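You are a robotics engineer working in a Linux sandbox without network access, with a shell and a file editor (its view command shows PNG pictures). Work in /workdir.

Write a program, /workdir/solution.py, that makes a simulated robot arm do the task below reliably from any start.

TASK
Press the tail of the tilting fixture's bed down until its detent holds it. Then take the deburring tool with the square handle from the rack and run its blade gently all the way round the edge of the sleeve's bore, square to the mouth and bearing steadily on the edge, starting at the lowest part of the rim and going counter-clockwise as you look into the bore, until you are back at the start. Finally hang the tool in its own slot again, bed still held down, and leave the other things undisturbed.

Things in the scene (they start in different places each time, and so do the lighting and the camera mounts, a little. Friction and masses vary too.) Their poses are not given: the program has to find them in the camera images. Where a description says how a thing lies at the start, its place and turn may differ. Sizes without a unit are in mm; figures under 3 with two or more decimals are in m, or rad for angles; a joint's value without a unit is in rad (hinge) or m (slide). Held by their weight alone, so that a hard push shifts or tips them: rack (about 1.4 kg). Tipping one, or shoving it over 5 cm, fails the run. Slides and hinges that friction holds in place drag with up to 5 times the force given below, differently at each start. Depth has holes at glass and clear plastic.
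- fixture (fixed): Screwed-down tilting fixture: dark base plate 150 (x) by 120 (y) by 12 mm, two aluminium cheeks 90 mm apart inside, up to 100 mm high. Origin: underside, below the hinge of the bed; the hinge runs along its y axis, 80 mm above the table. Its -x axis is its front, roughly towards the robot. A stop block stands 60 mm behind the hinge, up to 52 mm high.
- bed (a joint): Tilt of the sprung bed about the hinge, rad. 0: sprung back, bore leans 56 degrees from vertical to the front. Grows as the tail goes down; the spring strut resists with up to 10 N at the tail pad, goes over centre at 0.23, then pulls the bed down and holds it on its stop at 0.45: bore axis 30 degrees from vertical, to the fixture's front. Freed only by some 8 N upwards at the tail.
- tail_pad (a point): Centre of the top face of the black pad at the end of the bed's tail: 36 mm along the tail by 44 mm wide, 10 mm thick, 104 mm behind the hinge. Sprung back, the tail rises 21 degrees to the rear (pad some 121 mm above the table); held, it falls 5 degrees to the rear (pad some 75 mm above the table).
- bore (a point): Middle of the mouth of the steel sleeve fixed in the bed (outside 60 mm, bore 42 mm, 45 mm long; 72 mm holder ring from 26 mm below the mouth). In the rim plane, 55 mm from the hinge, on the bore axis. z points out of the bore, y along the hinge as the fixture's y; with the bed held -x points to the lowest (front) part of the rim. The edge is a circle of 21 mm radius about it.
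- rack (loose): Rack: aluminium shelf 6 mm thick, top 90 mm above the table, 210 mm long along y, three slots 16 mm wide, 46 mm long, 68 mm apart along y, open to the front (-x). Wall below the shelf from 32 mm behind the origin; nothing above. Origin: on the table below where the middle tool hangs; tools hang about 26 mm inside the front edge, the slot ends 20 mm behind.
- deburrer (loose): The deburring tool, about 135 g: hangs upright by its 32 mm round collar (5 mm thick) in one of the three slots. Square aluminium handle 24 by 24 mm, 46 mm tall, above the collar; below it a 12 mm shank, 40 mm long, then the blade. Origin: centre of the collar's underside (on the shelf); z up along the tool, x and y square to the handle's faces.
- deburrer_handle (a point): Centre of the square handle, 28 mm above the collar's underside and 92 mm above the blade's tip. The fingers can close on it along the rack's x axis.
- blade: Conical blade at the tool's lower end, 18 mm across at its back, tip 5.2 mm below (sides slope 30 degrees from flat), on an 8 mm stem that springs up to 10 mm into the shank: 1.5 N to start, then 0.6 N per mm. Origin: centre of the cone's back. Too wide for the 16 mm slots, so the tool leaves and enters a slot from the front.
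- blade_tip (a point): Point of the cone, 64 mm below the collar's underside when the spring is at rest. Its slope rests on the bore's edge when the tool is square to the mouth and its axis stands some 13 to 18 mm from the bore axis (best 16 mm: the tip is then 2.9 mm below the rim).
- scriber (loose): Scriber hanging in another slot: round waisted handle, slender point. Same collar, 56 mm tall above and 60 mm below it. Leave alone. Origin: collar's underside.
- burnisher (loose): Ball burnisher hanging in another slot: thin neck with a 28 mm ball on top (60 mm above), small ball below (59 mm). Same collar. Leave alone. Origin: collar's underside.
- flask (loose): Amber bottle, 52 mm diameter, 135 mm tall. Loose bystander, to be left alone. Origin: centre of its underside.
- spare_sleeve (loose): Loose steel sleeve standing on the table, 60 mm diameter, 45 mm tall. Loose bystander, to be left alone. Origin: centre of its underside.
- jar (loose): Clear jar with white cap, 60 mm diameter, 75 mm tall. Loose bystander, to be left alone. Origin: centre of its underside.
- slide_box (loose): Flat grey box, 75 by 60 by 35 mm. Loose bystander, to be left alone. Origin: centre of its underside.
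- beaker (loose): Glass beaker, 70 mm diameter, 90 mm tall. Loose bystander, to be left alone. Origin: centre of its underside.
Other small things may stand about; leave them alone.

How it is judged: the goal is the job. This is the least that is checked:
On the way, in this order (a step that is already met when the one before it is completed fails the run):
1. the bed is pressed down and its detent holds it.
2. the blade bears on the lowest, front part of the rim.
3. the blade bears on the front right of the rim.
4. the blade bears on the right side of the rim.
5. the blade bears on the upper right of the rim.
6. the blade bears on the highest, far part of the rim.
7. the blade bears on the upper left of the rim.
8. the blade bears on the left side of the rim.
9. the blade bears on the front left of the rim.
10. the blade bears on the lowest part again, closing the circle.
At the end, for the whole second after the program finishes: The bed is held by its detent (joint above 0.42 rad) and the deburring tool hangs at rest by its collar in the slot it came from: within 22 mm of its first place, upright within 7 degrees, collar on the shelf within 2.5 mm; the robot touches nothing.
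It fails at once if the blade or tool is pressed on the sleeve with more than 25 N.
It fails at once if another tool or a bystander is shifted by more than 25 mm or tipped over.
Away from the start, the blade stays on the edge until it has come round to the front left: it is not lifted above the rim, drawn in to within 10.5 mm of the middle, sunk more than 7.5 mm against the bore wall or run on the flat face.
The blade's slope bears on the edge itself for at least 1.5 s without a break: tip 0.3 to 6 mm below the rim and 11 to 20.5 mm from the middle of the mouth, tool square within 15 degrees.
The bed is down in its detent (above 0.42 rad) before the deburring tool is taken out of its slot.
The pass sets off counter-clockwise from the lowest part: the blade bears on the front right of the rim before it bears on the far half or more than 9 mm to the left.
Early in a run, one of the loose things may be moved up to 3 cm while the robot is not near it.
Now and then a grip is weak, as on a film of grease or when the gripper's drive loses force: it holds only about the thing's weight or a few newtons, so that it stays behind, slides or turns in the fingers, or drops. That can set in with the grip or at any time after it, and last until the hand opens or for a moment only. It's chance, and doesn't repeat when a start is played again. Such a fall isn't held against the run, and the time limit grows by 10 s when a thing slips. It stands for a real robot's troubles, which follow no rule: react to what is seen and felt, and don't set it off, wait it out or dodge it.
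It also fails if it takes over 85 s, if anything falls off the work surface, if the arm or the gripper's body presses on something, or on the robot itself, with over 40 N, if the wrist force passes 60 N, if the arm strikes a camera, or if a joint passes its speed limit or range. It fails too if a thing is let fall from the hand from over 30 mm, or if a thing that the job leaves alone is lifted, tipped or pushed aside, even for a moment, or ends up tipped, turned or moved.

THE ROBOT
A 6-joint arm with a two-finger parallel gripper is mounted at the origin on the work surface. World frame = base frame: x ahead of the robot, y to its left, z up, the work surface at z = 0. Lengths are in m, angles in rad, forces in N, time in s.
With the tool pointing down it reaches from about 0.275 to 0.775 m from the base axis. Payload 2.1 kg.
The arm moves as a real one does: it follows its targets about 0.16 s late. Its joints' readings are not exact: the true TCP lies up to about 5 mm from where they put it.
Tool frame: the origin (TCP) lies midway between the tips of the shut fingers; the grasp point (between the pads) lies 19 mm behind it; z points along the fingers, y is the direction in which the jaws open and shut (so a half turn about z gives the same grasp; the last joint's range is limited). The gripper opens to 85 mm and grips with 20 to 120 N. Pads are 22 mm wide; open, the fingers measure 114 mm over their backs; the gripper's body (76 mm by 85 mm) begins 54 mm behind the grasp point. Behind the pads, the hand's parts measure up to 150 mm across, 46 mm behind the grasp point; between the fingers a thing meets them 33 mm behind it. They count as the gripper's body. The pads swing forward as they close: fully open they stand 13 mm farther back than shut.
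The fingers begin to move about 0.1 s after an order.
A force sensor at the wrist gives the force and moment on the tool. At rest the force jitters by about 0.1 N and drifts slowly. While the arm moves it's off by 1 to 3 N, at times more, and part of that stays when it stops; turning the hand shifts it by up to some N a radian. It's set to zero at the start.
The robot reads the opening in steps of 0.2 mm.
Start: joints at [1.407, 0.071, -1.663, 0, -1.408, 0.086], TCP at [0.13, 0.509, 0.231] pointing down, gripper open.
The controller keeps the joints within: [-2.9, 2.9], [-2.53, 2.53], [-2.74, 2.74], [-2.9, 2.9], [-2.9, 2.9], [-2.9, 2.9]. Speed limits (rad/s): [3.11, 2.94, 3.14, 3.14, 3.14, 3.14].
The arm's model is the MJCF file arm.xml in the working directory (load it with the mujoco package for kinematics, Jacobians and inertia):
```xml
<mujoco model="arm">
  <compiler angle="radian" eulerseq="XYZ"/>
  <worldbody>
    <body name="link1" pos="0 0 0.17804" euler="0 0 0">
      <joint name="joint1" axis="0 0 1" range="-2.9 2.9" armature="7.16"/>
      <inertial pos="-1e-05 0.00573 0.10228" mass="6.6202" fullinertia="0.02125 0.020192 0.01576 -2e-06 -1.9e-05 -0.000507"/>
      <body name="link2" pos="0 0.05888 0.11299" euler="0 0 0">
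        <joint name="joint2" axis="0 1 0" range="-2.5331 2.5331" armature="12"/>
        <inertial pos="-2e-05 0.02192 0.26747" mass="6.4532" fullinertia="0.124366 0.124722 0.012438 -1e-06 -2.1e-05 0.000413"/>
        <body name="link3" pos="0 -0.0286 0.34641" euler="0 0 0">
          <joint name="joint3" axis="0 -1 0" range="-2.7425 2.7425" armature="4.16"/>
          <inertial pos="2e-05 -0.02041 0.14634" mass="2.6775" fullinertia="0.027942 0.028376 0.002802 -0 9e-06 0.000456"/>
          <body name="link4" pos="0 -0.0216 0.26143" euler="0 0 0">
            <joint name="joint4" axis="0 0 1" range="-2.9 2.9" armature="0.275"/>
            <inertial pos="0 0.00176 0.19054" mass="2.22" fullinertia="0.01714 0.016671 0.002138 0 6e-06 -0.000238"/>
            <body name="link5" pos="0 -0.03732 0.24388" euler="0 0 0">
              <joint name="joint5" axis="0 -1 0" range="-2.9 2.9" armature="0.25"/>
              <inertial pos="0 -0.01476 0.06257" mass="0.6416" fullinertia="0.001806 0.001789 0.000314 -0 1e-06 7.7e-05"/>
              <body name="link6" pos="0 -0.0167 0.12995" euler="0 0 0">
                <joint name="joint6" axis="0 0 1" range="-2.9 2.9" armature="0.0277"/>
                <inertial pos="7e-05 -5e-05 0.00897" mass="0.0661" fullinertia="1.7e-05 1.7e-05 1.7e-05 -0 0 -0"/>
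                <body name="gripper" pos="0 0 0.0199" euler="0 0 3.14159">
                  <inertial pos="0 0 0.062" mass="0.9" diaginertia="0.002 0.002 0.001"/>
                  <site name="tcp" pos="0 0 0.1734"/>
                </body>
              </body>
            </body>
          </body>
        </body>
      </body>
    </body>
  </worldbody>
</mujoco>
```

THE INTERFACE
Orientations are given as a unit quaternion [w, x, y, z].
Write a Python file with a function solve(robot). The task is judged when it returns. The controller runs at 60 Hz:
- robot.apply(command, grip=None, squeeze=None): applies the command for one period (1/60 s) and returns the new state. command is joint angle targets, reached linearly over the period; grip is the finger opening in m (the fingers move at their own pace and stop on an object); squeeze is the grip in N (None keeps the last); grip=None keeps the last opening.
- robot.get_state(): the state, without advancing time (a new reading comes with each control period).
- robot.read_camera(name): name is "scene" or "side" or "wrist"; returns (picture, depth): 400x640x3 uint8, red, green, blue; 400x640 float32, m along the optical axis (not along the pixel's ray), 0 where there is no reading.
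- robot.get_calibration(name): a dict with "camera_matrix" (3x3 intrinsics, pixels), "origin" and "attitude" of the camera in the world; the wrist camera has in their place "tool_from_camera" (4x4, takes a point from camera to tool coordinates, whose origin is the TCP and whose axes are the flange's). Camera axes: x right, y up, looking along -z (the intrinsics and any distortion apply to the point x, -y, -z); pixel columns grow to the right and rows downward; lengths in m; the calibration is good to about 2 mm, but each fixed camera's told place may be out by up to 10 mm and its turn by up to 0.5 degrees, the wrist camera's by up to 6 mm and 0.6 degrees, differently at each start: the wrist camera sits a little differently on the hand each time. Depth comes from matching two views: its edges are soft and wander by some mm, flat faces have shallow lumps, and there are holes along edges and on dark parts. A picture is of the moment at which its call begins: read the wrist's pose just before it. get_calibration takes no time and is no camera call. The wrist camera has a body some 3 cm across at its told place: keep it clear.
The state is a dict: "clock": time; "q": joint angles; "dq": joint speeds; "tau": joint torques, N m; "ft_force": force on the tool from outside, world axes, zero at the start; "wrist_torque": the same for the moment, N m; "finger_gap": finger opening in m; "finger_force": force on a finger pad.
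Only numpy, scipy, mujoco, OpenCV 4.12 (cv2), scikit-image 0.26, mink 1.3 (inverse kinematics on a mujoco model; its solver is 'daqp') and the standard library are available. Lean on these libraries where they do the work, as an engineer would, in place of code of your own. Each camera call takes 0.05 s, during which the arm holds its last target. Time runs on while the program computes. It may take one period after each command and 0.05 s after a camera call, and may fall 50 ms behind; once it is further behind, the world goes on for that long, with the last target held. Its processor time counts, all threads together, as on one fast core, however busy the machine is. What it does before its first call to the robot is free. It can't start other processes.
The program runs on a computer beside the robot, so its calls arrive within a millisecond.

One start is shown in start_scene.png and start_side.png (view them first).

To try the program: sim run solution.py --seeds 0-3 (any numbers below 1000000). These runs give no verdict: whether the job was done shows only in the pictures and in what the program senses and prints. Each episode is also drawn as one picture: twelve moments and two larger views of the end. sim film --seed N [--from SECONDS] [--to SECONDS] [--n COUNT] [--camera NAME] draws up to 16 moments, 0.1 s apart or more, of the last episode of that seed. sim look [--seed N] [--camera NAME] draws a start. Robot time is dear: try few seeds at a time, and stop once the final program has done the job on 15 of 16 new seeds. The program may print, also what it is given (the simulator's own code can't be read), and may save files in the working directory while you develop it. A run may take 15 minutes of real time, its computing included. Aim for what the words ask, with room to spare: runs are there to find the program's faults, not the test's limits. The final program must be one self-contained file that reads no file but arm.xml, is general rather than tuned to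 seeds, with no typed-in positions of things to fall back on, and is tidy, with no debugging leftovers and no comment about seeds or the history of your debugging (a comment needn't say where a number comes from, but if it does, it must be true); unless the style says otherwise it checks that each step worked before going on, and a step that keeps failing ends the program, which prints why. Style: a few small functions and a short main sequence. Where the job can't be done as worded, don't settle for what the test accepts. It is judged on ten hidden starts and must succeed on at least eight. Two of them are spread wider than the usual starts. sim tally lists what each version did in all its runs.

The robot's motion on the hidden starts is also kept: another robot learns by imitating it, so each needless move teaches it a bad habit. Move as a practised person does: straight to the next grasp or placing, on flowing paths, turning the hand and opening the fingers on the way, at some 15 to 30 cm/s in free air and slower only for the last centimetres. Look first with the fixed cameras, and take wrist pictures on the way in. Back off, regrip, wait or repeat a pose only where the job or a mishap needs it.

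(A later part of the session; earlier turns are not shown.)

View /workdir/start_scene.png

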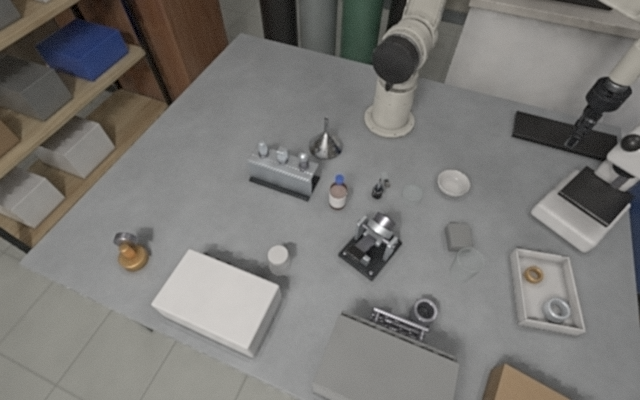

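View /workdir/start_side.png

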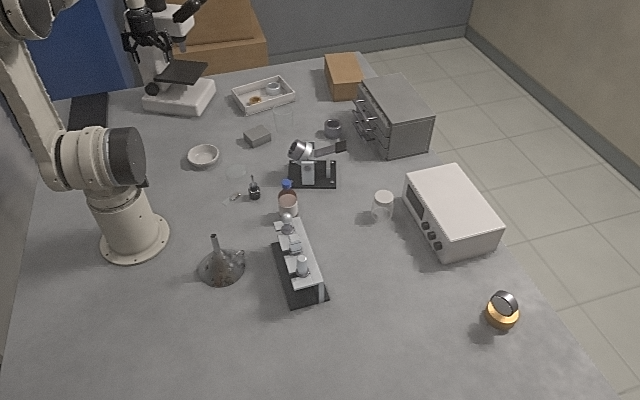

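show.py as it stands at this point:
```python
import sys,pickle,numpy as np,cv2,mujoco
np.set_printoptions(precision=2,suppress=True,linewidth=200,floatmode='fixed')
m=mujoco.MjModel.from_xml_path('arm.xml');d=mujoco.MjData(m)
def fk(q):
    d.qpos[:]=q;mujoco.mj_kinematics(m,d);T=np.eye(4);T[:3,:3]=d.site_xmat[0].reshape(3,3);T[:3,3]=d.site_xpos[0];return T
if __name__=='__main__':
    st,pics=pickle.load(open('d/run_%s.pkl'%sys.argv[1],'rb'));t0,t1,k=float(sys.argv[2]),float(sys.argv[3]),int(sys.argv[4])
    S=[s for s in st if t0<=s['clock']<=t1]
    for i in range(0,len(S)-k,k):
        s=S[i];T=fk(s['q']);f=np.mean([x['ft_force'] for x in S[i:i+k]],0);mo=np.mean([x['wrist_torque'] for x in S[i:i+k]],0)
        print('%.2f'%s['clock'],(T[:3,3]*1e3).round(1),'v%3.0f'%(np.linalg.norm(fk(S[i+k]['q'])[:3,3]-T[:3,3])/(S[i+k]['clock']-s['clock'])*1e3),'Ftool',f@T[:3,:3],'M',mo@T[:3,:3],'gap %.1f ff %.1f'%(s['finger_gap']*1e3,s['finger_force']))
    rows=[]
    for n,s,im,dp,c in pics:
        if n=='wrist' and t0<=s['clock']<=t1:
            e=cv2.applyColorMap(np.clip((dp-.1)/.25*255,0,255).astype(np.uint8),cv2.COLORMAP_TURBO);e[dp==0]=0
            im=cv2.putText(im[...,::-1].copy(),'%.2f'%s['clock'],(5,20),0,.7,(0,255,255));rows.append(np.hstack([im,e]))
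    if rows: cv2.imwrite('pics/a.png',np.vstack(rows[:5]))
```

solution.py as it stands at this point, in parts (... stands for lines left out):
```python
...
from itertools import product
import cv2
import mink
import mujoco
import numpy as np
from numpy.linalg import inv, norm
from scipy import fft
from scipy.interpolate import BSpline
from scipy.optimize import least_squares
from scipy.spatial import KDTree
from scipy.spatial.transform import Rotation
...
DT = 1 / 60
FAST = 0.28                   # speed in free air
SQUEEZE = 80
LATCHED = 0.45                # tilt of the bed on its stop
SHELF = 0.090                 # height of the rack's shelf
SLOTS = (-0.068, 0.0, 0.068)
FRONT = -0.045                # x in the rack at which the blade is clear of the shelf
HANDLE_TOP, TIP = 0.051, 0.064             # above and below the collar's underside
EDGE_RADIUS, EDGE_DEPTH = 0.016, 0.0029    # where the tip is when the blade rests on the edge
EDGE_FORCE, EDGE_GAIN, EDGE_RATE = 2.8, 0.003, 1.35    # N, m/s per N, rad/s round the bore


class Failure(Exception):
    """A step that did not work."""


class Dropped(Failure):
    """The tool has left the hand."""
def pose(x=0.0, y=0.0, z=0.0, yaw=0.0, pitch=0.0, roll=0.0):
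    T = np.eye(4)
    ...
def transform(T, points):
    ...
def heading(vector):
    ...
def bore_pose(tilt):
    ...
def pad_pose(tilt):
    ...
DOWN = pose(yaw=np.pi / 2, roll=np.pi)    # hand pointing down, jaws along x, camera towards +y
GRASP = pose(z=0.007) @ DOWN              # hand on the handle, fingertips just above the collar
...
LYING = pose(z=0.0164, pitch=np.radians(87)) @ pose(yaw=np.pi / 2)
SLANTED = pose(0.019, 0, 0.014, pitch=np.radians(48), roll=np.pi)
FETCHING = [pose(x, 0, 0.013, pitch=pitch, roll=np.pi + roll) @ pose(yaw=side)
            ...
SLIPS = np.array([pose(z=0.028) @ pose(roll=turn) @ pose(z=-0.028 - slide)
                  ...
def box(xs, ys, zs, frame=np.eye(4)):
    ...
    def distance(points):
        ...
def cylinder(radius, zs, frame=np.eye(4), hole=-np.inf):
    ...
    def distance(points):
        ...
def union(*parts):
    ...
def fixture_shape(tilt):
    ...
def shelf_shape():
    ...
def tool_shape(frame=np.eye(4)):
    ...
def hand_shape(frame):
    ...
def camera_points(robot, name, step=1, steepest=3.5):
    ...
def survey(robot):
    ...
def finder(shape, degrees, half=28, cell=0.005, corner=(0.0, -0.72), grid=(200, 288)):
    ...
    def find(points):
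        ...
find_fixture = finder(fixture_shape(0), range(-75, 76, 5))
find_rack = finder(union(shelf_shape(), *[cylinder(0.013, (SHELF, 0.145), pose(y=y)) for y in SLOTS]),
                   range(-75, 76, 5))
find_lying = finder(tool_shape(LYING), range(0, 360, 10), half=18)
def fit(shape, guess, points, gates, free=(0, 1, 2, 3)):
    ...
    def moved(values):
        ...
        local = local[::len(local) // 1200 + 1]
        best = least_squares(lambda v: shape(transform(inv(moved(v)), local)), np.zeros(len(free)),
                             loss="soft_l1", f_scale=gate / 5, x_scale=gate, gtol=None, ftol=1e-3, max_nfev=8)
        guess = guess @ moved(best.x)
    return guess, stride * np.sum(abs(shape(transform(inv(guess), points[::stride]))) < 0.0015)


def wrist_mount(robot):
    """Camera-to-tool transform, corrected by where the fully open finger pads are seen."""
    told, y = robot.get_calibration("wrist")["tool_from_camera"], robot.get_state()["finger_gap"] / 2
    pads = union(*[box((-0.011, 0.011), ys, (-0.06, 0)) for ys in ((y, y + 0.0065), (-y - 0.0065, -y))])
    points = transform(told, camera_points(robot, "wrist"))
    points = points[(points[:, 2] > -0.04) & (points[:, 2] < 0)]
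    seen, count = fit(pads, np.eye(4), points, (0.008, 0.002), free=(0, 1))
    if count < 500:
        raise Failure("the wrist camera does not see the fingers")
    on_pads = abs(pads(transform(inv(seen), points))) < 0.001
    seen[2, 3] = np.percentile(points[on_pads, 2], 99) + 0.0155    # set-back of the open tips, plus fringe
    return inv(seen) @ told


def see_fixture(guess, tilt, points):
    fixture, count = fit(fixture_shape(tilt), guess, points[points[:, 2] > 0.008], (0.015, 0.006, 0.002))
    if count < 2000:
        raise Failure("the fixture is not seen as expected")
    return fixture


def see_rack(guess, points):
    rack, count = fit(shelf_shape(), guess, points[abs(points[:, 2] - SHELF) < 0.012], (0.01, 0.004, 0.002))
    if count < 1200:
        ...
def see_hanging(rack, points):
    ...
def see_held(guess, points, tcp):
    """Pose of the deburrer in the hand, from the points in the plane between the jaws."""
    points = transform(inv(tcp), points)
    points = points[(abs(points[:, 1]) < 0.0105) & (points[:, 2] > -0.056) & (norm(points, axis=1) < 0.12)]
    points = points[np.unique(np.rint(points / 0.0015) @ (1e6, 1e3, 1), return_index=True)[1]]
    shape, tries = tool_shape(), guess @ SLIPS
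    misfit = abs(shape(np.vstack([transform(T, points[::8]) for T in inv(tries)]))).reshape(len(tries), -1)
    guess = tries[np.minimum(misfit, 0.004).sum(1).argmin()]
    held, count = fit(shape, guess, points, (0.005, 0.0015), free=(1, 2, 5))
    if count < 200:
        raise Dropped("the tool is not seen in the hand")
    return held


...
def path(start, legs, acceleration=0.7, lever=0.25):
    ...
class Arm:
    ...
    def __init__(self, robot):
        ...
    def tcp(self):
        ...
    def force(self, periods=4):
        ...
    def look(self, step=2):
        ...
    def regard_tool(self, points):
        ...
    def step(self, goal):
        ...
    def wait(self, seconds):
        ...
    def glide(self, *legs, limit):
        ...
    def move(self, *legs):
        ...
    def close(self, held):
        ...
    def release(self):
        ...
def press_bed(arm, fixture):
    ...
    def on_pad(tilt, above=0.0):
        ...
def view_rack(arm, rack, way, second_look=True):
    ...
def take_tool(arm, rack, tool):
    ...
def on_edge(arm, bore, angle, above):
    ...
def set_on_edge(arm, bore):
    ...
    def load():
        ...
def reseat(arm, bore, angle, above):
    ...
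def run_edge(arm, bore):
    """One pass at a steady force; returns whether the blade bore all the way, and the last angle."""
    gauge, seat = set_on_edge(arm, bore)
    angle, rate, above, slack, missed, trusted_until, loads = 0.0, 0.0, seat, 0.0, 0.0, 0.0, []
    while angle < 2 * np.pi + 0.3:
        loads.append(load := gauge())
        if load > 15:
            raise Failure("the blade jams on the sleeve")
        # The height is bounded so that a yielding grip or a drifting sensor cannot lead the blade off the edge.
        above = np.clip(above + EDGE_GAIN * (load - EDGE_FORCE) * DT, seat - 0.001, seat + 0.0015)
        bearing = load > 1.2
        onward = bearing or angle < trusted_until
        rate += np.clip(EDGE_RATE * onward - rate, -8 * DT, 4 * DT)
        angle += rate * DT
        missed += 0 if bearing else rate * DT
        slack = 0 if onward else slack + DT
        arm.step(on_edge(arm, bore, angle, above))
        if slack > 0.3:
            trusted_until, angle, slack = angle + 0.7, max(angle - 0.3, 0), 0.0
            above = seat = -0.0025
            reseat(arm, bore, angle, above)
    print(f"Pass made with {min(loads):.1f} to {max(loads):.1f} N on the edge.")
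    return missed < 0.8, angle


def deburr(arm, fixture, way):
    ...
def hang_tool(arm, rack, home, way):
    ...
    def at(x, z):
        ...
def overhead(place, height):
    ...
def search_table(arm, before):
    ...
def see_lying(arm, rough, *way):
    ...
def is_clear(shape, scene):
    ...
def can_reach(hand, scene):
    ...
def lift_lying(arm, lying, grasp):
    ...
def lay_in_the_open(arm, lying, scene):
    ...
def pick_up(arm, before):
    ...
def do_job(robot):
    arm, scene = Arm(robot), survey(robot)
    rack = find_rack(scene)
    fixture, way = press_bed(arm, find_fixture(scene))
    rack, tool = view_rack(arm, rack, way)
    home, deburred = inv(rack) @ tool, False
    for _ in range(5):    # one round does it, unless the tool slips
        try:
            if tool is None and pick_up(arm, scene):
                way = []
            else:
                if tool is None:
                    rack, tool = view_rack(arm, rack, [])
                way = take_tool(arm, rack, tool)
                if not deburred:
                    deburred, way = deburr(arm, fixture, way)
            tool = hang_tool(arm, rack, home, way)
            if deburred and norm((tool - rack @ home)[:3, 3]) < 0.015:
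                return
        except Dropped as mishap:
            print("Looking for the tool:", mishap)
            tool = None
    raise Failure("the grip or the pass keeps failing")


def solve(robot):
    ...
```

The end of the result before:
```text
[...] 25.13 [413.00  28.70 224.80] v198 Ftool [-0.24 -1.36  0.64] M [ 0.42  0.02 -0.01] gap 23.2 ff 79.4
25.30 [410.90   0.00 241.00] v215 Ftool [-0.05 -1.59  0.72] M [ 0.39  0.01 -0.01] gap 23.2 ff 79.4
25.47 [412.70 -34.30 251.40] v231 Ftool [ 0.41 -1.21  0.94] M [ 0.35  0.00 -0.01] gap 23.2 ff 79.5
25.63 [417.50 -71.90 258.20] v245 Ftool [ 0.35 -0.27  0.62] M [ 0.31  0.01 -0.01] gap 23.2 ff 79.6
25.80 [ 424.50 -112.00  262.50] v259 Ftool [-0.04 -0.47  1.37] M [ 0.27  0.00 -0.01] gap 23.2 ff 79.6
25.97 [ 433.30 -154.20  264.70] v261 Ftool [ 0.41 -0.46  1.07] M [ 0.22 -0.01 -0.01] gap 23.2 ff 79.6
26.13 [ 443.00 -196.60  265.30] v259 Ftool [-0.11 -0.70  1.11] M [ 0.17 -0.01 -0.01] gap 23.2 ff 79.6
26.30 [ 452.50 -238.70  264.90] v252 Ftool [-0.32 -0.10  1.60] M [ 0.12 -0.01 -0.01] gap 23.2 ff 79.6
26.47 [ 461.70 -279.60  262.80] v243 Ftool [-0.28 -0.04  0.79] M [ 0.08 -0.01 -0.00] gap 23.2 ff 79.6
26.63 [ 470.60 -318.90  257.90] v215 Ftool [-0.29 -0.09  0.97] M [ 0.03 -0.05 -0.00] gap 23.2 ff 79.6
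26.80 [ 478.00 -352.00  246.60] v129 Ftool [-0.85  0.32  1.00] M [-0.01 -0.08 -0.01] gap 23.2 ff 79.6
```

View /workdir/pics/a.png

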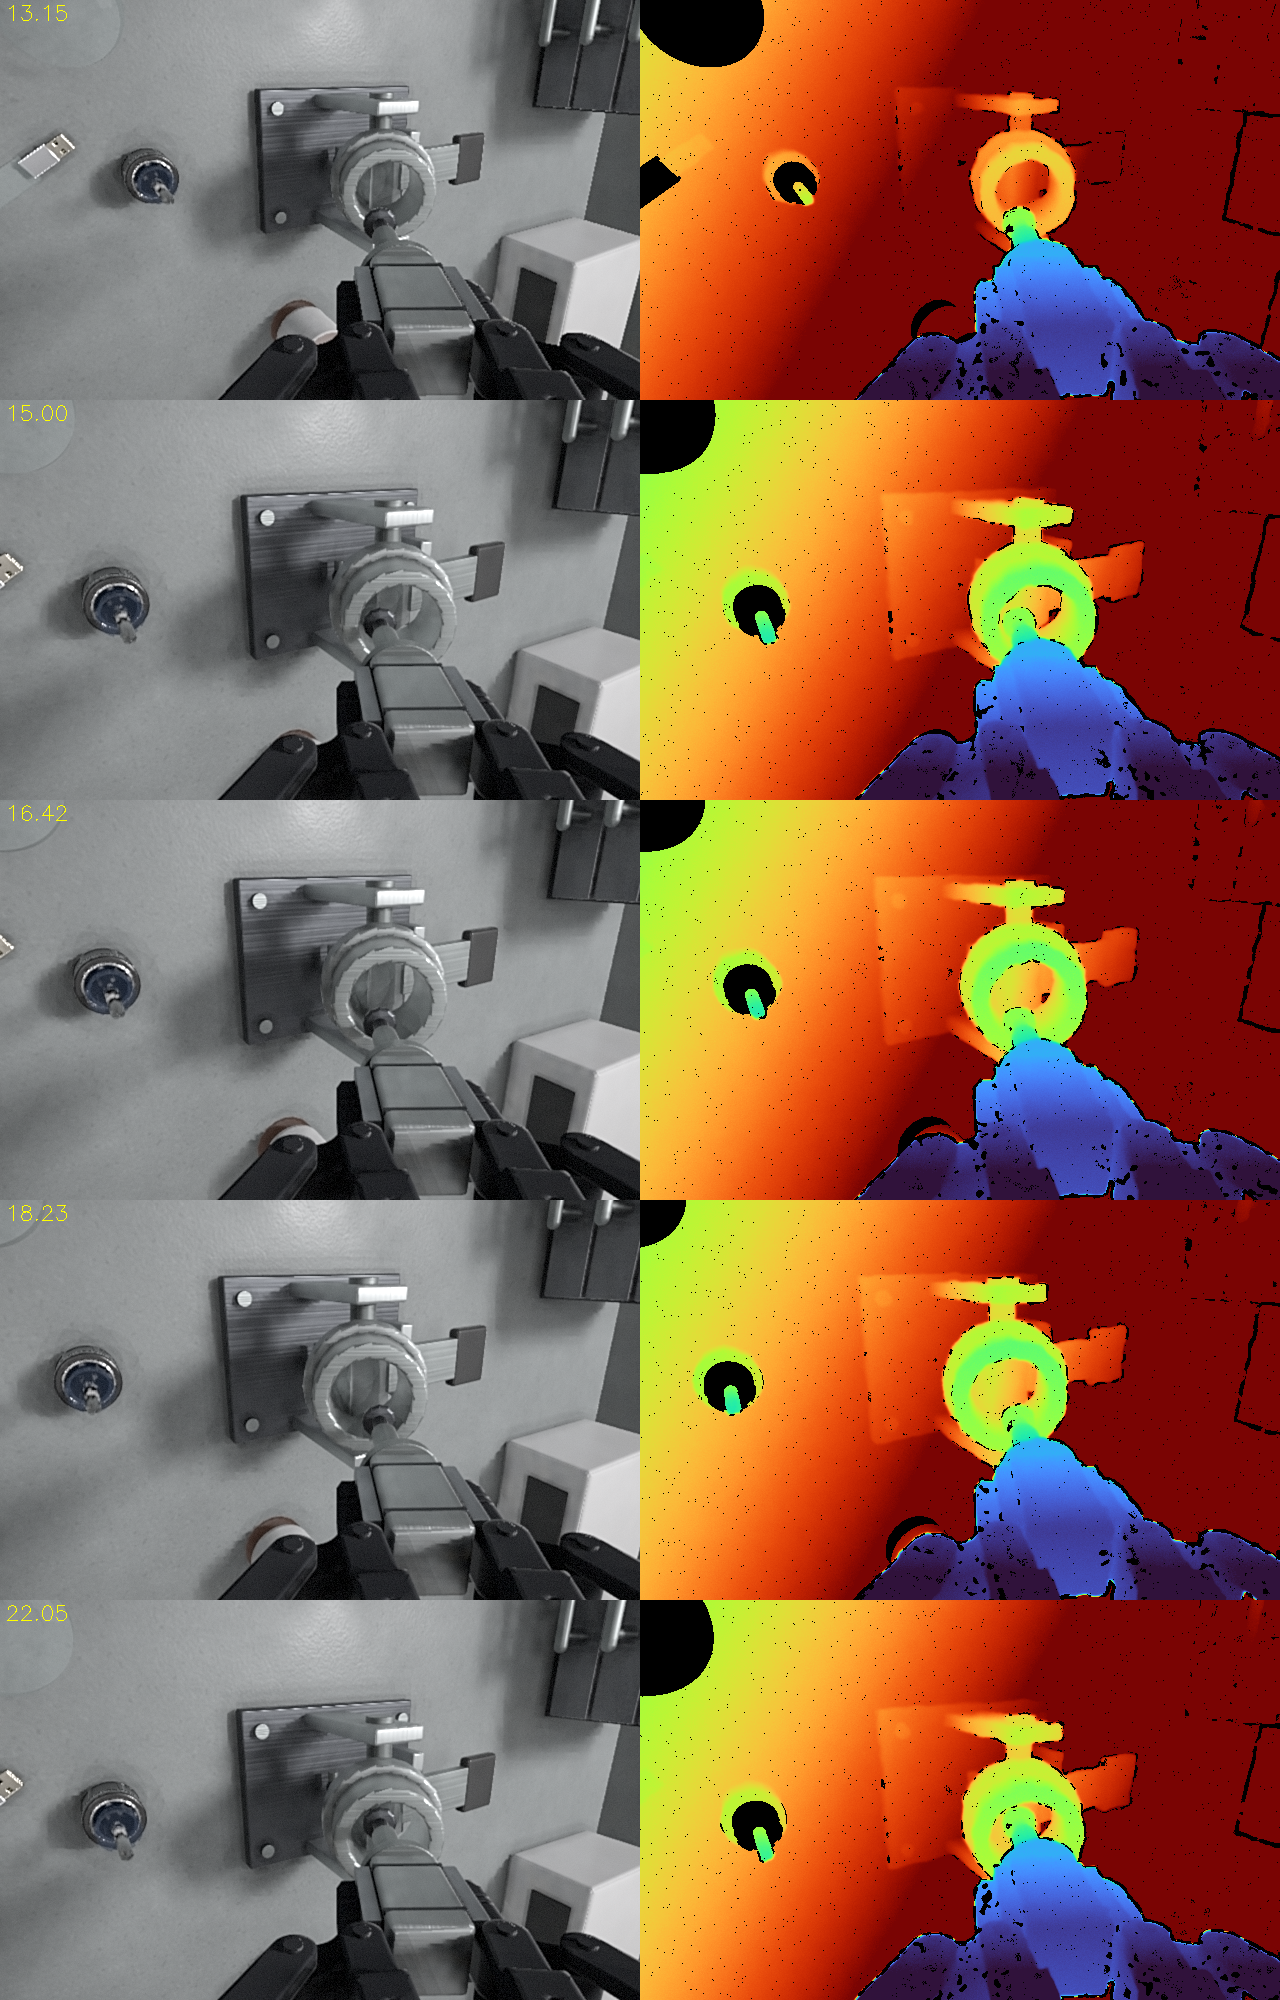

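```bash
cd /workdir; cp solution.py old.py; python - <<'E'
s=open('solution.py').read()
old=s[s.index("def wrist_mount"):s.index("def see_fixture")]
s=s.replace(old,'''def best_of(shape, tries, points):
    """The pose among several at which the points lie closest to the shape."""
    misfit = abs(shape(np.vstack([transform(T, points) for T in inv(tries)]))).reshape(len(tries), -1)
    return tries[np.minimum(misfit, 0.004).sum(1).argmin()]


def wrist_mount(robot):
    """Camera-to-tool transform, corrected by where the fully open fingers are seen."""
    told, y = robot.get_calibration("wrist")["tool_from_camera"], robot.get_state()["finger_gap"] / 2
    fingers = union(*[box((-half, half), (y, y + thickness), (-0.06, 0), pose(yaw=side))
                      for (half, thickness), side in product(((0.011, 0.0065), (0.007, 0.014)), (0, np.pi))])
    points = transform(told, camera_points(robot, "wrist"))
    points = points[(points[:, 2] > -0.04) & (points[:, 2] < 0) & (norm(points, axis=1) < 0.08)]
    shifts = [pose(*shift) for shift in product(np.linspace(-0.009, 0.009, 7), repeat=2)]
    seen, count = fit(fingers, best_of(fingers, shifts, points[::20]), points, (0.003, 0.0015), free=(0, 1))
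    if count < max(500, 0.8 * len(points)):
        raise Failure("the wrist camera does not see the fingers as expected")
    on_fingers = abs(fingers(transform(inv(seen), points))) < 0.001
    seen[2, 3] = np.percentile(points[on_fingers, 2], 99) + 0.0155    # set-back of the open tips, plus fringe
    return inv(seen) @ told


''')
old=s[s.index("    shape, tries = tool_shape(), guess @ SLIPS"):s.index("    if count < 200:")]
s=s.replace(old,'''    shape = tool_shape()
    held, count = fit(shape, best_of(shape, guess @ SLIPS, points[::8]), points, (0.005, 0.0015), free=(1, 2, 5))
''')
open('solution.py','w').write(s)
E
cat > t12.py <<'E'
from solution import *
import solution,old,pickle,glob,time
np.set_printoptions(precision=1,suppress=True)
class Rb:
    def __init__(s,p,d=(0,0,0)): s.p={x[0]:x for x in p};s.d=d
    def get_calibration(s,n): c=dict(s.p[n][4]);c['tool_from_camera']=pose(*s.d)@c['tool_from_camera'];return c
    def read_camera(s,n): return s.p[n][2:4]
    def get_state(s): return s.p['wrist'][1]
f0=solution.fit;last={}
def f(sh,g,p,*a,**k):
    r=f0(sh,g,p,*a,**k);last['q']=(r[1]/len(p),len(p));return r
solution.fit=f
for fn in sorted(glob.glob('d/run_*')):
    st,pics=pickle.load(open(fn,'rb'));told=pics[0][4]['tool_from_camera']
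    t=time.process_time();C=wrist_mount(Rb(pics[:1]));t=time.process_time()-t;q=last['q'];Co=old.wrist_mount(Rb(pics[:1]));e=(told-C)[:3,3]
    dev=[];qs=[]
    for d in product((-.008,.008),repeat=3):
        try: dev.append((wrist_mount(Rb(pics[:1],np.array(d)-e))-C)[:3,3]);qs.append(last['q'][0])
        except Failure: dev.append(np.ones(3)*.099);qs.append(last['q'][0])
    # cross-check: centre of the shut fingers in the press picture
    P=transform(C,camera_points(Rb(pics[:4]),'wrist'));P=P[(abs(P[:,0]-.011)<.0015)&(abs(P[:,2]+.02)<.01)&(abs(P[:,1])<.02)]
    print(fn,e*1e3,'old',(told-Co)[:3,3]*1e3,'q %.2f n %d t %.2f'%(*q,t),'worst dev',abs(np.array(dev)).max(0)*1e3,'%.2f'%min(qs),'shut y %.1f'%(np.percentile(P[:,1],[2,98]).mean()*1e3))
E
python t12.py
```

```text
d/run_1938.pkl [-3.7 -1.1 -4.9] old [-3.6 -1.1 -4.8] q 1.00 n 2946 t 0.35 worst dev [0.1 0.1 0.5] 1.00 shut y -0.5
d/run_23312.pkl [-2.8  1.2 -2.6] old [-2.8  1.3 -2.5] q 1.00 n 3087 t 0.31 worst dev [0.  0.  0.4] 1.00 shut y -0.2
d/run_26259.pkl [-1.9 -3.4 -2.3] old [-1.9 -3.4 -2.2] q 1.00 n 2925 t 0.19 worst dev [0.1 0.1 0.4] 1.00 shut y -0.2
d/run_27331.pkl [-4.7  0.4 -1.6] old [-4.8  0.4 -1.5] q 1.00 n 2731 t 0.21 worst dev [0.  0.  0.4] 1.00 shut y -0.2
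d/run_29470.pkl [3.8 0.9 0.5] old [3.8 0.9 0.6] q 1.00 n 3648 t 0.22 worst dev [0.1 0.1 0.3] 1.00 shut y -0.1
d/run_3146.pkl [-1.9 -2.4 -3.7] old [-2.  -2.4 -3.6] q 1.00 n 2686 t 0.36 worst dev [0.  0.1 0.7] 1.00 shut y -0.3
d/run_32585.pkl [ 0.2  0.  -4. ] old [ 0.2 -0.  -3.9] q 1.00 n 2764 t 0.17 worst dev [0.  0.1 0.5] 1.00 shut y -0.4
d/run_4024.pkl [ 0.7 -0.3  2.5] old [ 0.8 -0.3  2.5] q 1.00 n 4053 t 0.28 worst dev [0.  0.  0.4] 1.00 shut y -0.4
d/run_47066.pkl [-3.2  1.5 -3.4] old [-3.1  1.5 -3.4] q 1.00 n 3016 t 0.20 worst dev [0.1 0.  0.4] 1.00 shut y -0.2
d/run_4820.pkl [ 2.3 -1.2 -5.7] old [ 2.3 -1.2 -5.6] q 1.00 n 2533 t 0.22 worst dev [0.  0.1 0.6] 1.00 shut y 0.2
d/run_53369.pkl [ 0.9 -5.6 -5.7] old [ 0.9 -5.6 -5.6] q 1.00 n 2515 t 0.18 worst dev [0.1 0.1 0.6] 1.00 shut y -0.3
d/run_69575.pkl [-0.6  2.8 -4.1] old [-0.6  2.8 -4. ] q 1.00 n 2917 t 0.22 worst dev [0.  0.  0.6] 1.00 shut y -0.5
d/run_72977.pkl [ 1.1  4.9 -2.5] old [ 1.9 -1.4 -2.2] q 1.00 n 3179 t 0.33 worst dev [0.  0.1 0.8] 1.00 shut y -0.5
d/run_73106.pkl [-0.1  1.5 -5.9] old [-0.1  1.5 -5.8] q 1.00 n 2744 t 0.22 worst dev [0.  0.1 0.4] 1.00 shut y -0.3
d/run_74597.pkl [-3.7  0.8 -5.5] old [-3.8  0.8 -5.5] q 1.00 n 3023 t 0.18 worst dev [0.  0.  0.5] 1.00 shut y -0.4
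d/run_78101.pkl [-3.8 -4.   0.8] old [-3.9 -4.   0.9] q 1.00 n 3335 t 0.20 worst dev [0.  0.1 0.3] 1.00 shut y -0.6
d/run_78851.pkl [-0.2 -2.1 -3.6] old [-0.1 -2.1 -3.6] q 1.00 n 2722 t 0.26 worst dev [0.  0.  0.5] 1.00 shut y -0.1
d/run_87140.pkl [-5.   1.1 -1.3] old [-5.   1.1 -1.2] q 1.00 n 3282 t 0.33 worst dev [0.  0.1 0.3] 1.00 shut y -0.1
d/run_92305.pkl [-2.3 -4.4 -3.5] old [-2.3 -4.4 -3.4] q 1.00 n 3010 t 0.32 worst dev [0.  0.  0.5] 1.00 shut y -0.1
d/run_96472.pkl [ 3.2 -1.2 -5.4] old [ 3.2 -1.2 -5.4] q 1.00 n 2681 t 0.20 worst dev [0.  0.1 0.4] 1.00 shut y -0.3
d/run_98047.pkl [-0.5  2.3 -3.5] old [-0.4  2.3 -3.3] q 1.00 n 3341 t 0.20 worst dev [0.1 0.1 0.4] 1.00 shut y -0.6
```

```bash
cd /workdir; python - <<'E'
s=open('solution.py').read()
s=s.replace('''    gauge, seat = set_on_edge(arm, bore)
''','''    gauge, seat = set_on_edge(arm, bore)
    if gauge() < BEARING:
        print("The blade does not find the edge.")
        return False, 0.0
''')
s=s.replace('''        loads.append(load := gauge())
        if load > 15:
            raise Failure("the blade jams on the sleeve")
''','''        if norm(arm.force()) > 12:
            print("The blade jams on the sleeve.")
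            return False, angle
        loads.append(load := gauge())
''').replace("bearing = load > 1.2","bearing = load > BEARING")
s=s.replace("rad/s round the bore\n","rad/s round the bore\nBEARING = 1.2                 # least load that shows the blade to be on the edge\n")
s=s.replace('''                return
        except Dropped as mishap:''','''                return
            if arm.state["clock"] > 70:    # no time left for another pass
                break
        except Dropped as mishap:''')
open('solution.py','w').write(s)
E
cat > t13.py <<'E'
from solution import *
from show import fk
import pickle,glob
np.set_printoptions(precision=1,suppress=True)
rng=np.random.default_rng(0)
class Rb:
    def __init__(s,p): s.p={x[0]:x for x in p}
    def get_calibration(s,n): return s.p[n][4]
    def read_camera(s,n): return s.p[n][2:4]
    def get_state(s): return s.p['wrist'][1]
def err(A,B): D=inv(A)@B;return max(norm(D[:3,3])*1e3,abs(heading(D[:,0]))*57)
for fn in sorted(glob.glob('d/run_*')):
    st,pics=pickle.load(open(fn,'rb'));C=wrist_mount(Rb(pics[:1]));sc=survey(Rb(pics[:3]));F0=find_fixture(sc);R0=find_rack(sc)
    W=lambda k,s=2:transform(fk(pics[k][1]['q'])@C,camera_points(Rb(pics[k:k+1]),'wrist',s))
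    P=W(3);F=see_fixture(F0,0,P);e=[]
    for _ in range(6):
        a=rng.uniform(0,6.3)
        try:e.append(err(F,see_fixture(F@pose(.02*np.cos(a),.02*np.sin(a),0,rng.choice([-.09,.09])),0,P)))
        except Failure:e.append(-1)
    P=W(5);R=see_rack(find_rack(P),P);r=[]
    for _ in range(4):
        G=R@pose(*rng.choice([-.028,.028],2));r.append(err(R,see_rack(find_rack(P[norm(P[:,:2]-G[:2,3],axis=1)<.17]),P)))
    print(fn,'coarse err %.0f %.0f'%(err(F,F0),err(R,R0)),np.array(e),np.array(r))
E
python t13.py
```

```text
d/run_1938.pkl coarse err 22 6 [0.2 0.2 0.0 0.2 0.1 0.1] [0.0 0.0 0.0 0.0]
d/run_23312.pkl coarse err 4 3 [0.1 0.1 0.0 0.0 0.1 0.1] [0.0 0.0 0.0 0.0]
d/run_26259.pkl coarse err 10 3 [0.1 0.1 0.3 0.3 0.1 0.2] [0.0 0.0 0.0 0.0]
d/run_27331.pkl coarse err 6 7 [0.0 0.1 0.0 0.1 0.1 0.0] [0.0 0.0 0.0 0.0]
d/run_29470.pkl coarse err 8 5 [0.0 0.1 0.1 0.1 0.1 0.2] [0.0 0.0 0.0 0.0]
d/run_3146.pkl coarse err 13 10 [0.3 0.2 0.2 0.2 0.2 0.2] [0.0 0.0 0.0 0.0]
d/run_32585.pkl coarse err 5 4 [0.1 0.2 0.1 0.1 0.1 0.2] [0.0 0.0 0.0 0.0]
d/run_4024.pkl coarse err 5 5 [0.1 0.1 0.1 0.1 0.1 0.1] [0.0 0.0 0.0 0.0]
d/run_47066.pkl coarse err 7 2 [0.1 0.0 0.1 0.1 0.1 0.1] [0.0 0.0 0.0 0.0]
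d/run_4820.pkl coarse err 9 5 [0.0 0.2 0.2 0.2 0.1 0.2] [0.0 0.0 0.0 0.0]
d/run_53369.pkl coarse err 1 3 [0.1 0.1 0.1 0.0 0.1 0.0] [0.0 0.0 0.0 0.0]
d/run_69575.pkl coarse err 5 7 [0.1 0.0 0.1 0.1 0.1 0.1] [0.0 0.0 0.0 0.0]
d/run_72977.pkl coarse err 8 10 [0.1 0.1 0.0 0.1 0.1 0.1] [0.0 0.0 0.0 0.0]
d/run_73106.pkl coarse err 4 8 [0.1 0.1 0.0 0.1 0.1 0.1] [0.0 0.0 0.0 0.0]
d/run_74597.pkl coarse err 6 6 [0.1 0.2 0.3 0.0 0.2 0.2] [0.0 0.0 0.0 0.0]
d/run_78101.pkl coarse err 4 9 [0.1 0.1 0.1 0.0 0.0 0.1] [0.0 0.0 0.0 0.0]
d/run_78851.pkl coarse err 7 9 [0.2 0.1 0.2 0.0 0.1 0.3] [0.0 0.0 0.0 0.0]
d/run_87140.pkl coarse err 11 3 [0.2 0.2 0.1 0.1 0.1 0.0] [0.0 0.0 0.0 0.0]
d/run_92305.pkl coarse err 9 9 [0.2 0.2 0.1 0.1 0.0 0.2] [0.0 0.0 0.0 0.0]
d/run_96472.pkl coarse err 4 4 [0.2 0.2 0.1 0.2 0.2 0.1] [0.0 0.0 0.0 0.0]
d/run_98047.pkl coarse err 6 6 [0.0 0.0 0.0 0.1 0.1 0.1] [0.0 0.0 0.0 0.0]
```

```bash
cd /workdir; sed 's/\.02\*np/.035*np/g; s/range(4)/range(0)/' t13.py > t14.py; python t14.py | cut -d' ' -f6- | head -21
```

```text
[ 0.2  0.4  0.2  0.1  0.1 28.5] []
[ 0.2  0.1  0.0 18.7  0.1 28.3] []
[0.2 0.3 0.1 9.1 0.2 0.1] []
[ 0.0 10.4 17.4  0.1 17.8  0.1] []
[28.5  0.2 12.1 12.1  0.1  0.1] []
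[ 0.2  0.9  0.1 12.5  0.2  0.2] []
[10.7  0.2 13.1  0.1  0.1  0.1] []
[27.6 11.4  0.1  9.5  0.1  0.0] []
[21.0 28.2  0.2  0.1  0.0  9.7] []
[28.3  5.9  0.5 16.5  0.2 17.6] []
[0.1 0.1 0.1 0.1 0.1 0.1] []
[ 0.2  0.1  0.3  0.0 28.6  0.1] []
[ 0.1  0.1  0.1  0.1 11.2  0.1] []
[ 0.5  0.0  0.2  0.1 28.4  0.1] []
[ 0.2  0.3  0.2 28.0  2.6  0.1] []
[0.1 0.1 0.1 0.2 0.2 5.1] []
[0.1 0.1 0.1 0.1 0.1 0.6] []
[ 9.3 19.0  0.2  0.2  0.2 19.6] []
[ 0.1 17.7  9.5  0.1  0.1 11.2] []
[ 0.1  0.1  0.1 13.5  0.1 16.9] []
[ 0.1  0.2 18.1  0.0  0.2 28.2] []
```

```bash
cd /workdir; python - <<'E'
s=open('solution.py').read()
s=s.replace('''def see_fixture(guess, tilt, points):
    fixture, count = fit(fixture_shape(tilt), guess, points[points[:, 2] > 0.008], (0.015, 0.006, 0.002))''','''def see_fixture(guess, tilt, points):
    shape, points = fixture_shape(tilt), points[(points[:, 2] > 0.008) & (points[:, 2] < 0.15)]
    near = points[shape(transform(inv(guess), points)) < 0.04]
    tries = [guess @ pose(*shift) for shift in product(np.linspace(-0.036, 0.036, 7), repeat=2)]
    fixture, count = fit(shape, best_of(shape, tries, near[::len(near) // 150 + 1]), points, (0.015, 0.006, 0.002))''')
open('solution.py','w').write(s)
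E
python t14.py | cut -d' ' -f3- | head -21
```

```text
err 21 6 [0.0 0.0 0.0 0.0 0.2 0.0] []
err 4 3 [0.1 0.0 0.1 0.0 0.0 0.0] []
err 10 3 [0.4 0.4 0.4 0.3 0.4 0.4] []
err 6 7 [0.0 0.1 0.1 0.0 0.1 0.1] []
err 8 5 [0.1 0.0 0.0 0.3 0.0 0.0] []
err 13 10 [0.1 0.1 0.2 0.2 0.1 0.1] []
err 5 4 [0.2 0.0 0.1 0.2 0.2 0.1] []
err 5 5 [0.2 0.0 0.2 0.0 0.0 0.0] []
err 7 2 [0.1 0.1 0.1 0.2 0.1 0.1] []
err 9 5 [0.1 0.2 0.1 0.2 0.1 0.0] []
err 1 3 [0.1 0.1 0.1 0.1 0.1 0.1] []
err 5 7 [0.0 0.0 0.0 0.0 0.0 0.0] []
err 8 10 [0.0 0.0 0.0 0.0 0.1 0.1] []
err 4 8 [0.1 0.1 0.0 0.0 0.0 0.1] []
err 6 6 [0.0 0.1 0.2 0.2 0.1 0.2] []
err 4 9 [0.1 0.1 0.1 0.1 0.1 0.1] []
err 8 9 [0.0 0.4 0.2 0.3 0.3 0.3] []
err 11 3 [0.2 0.3 0.1 0.3 0.3 0.2] []
err 9 9 [0.1 0.2 0.2 0.1 0.1 0.0] []
err 4 4 [0.1 0.1 0.1 0.1 0.1 0.1] []
err 5 6 [0.0 0.0 0.0 0.0 0.0 0.0] []
```

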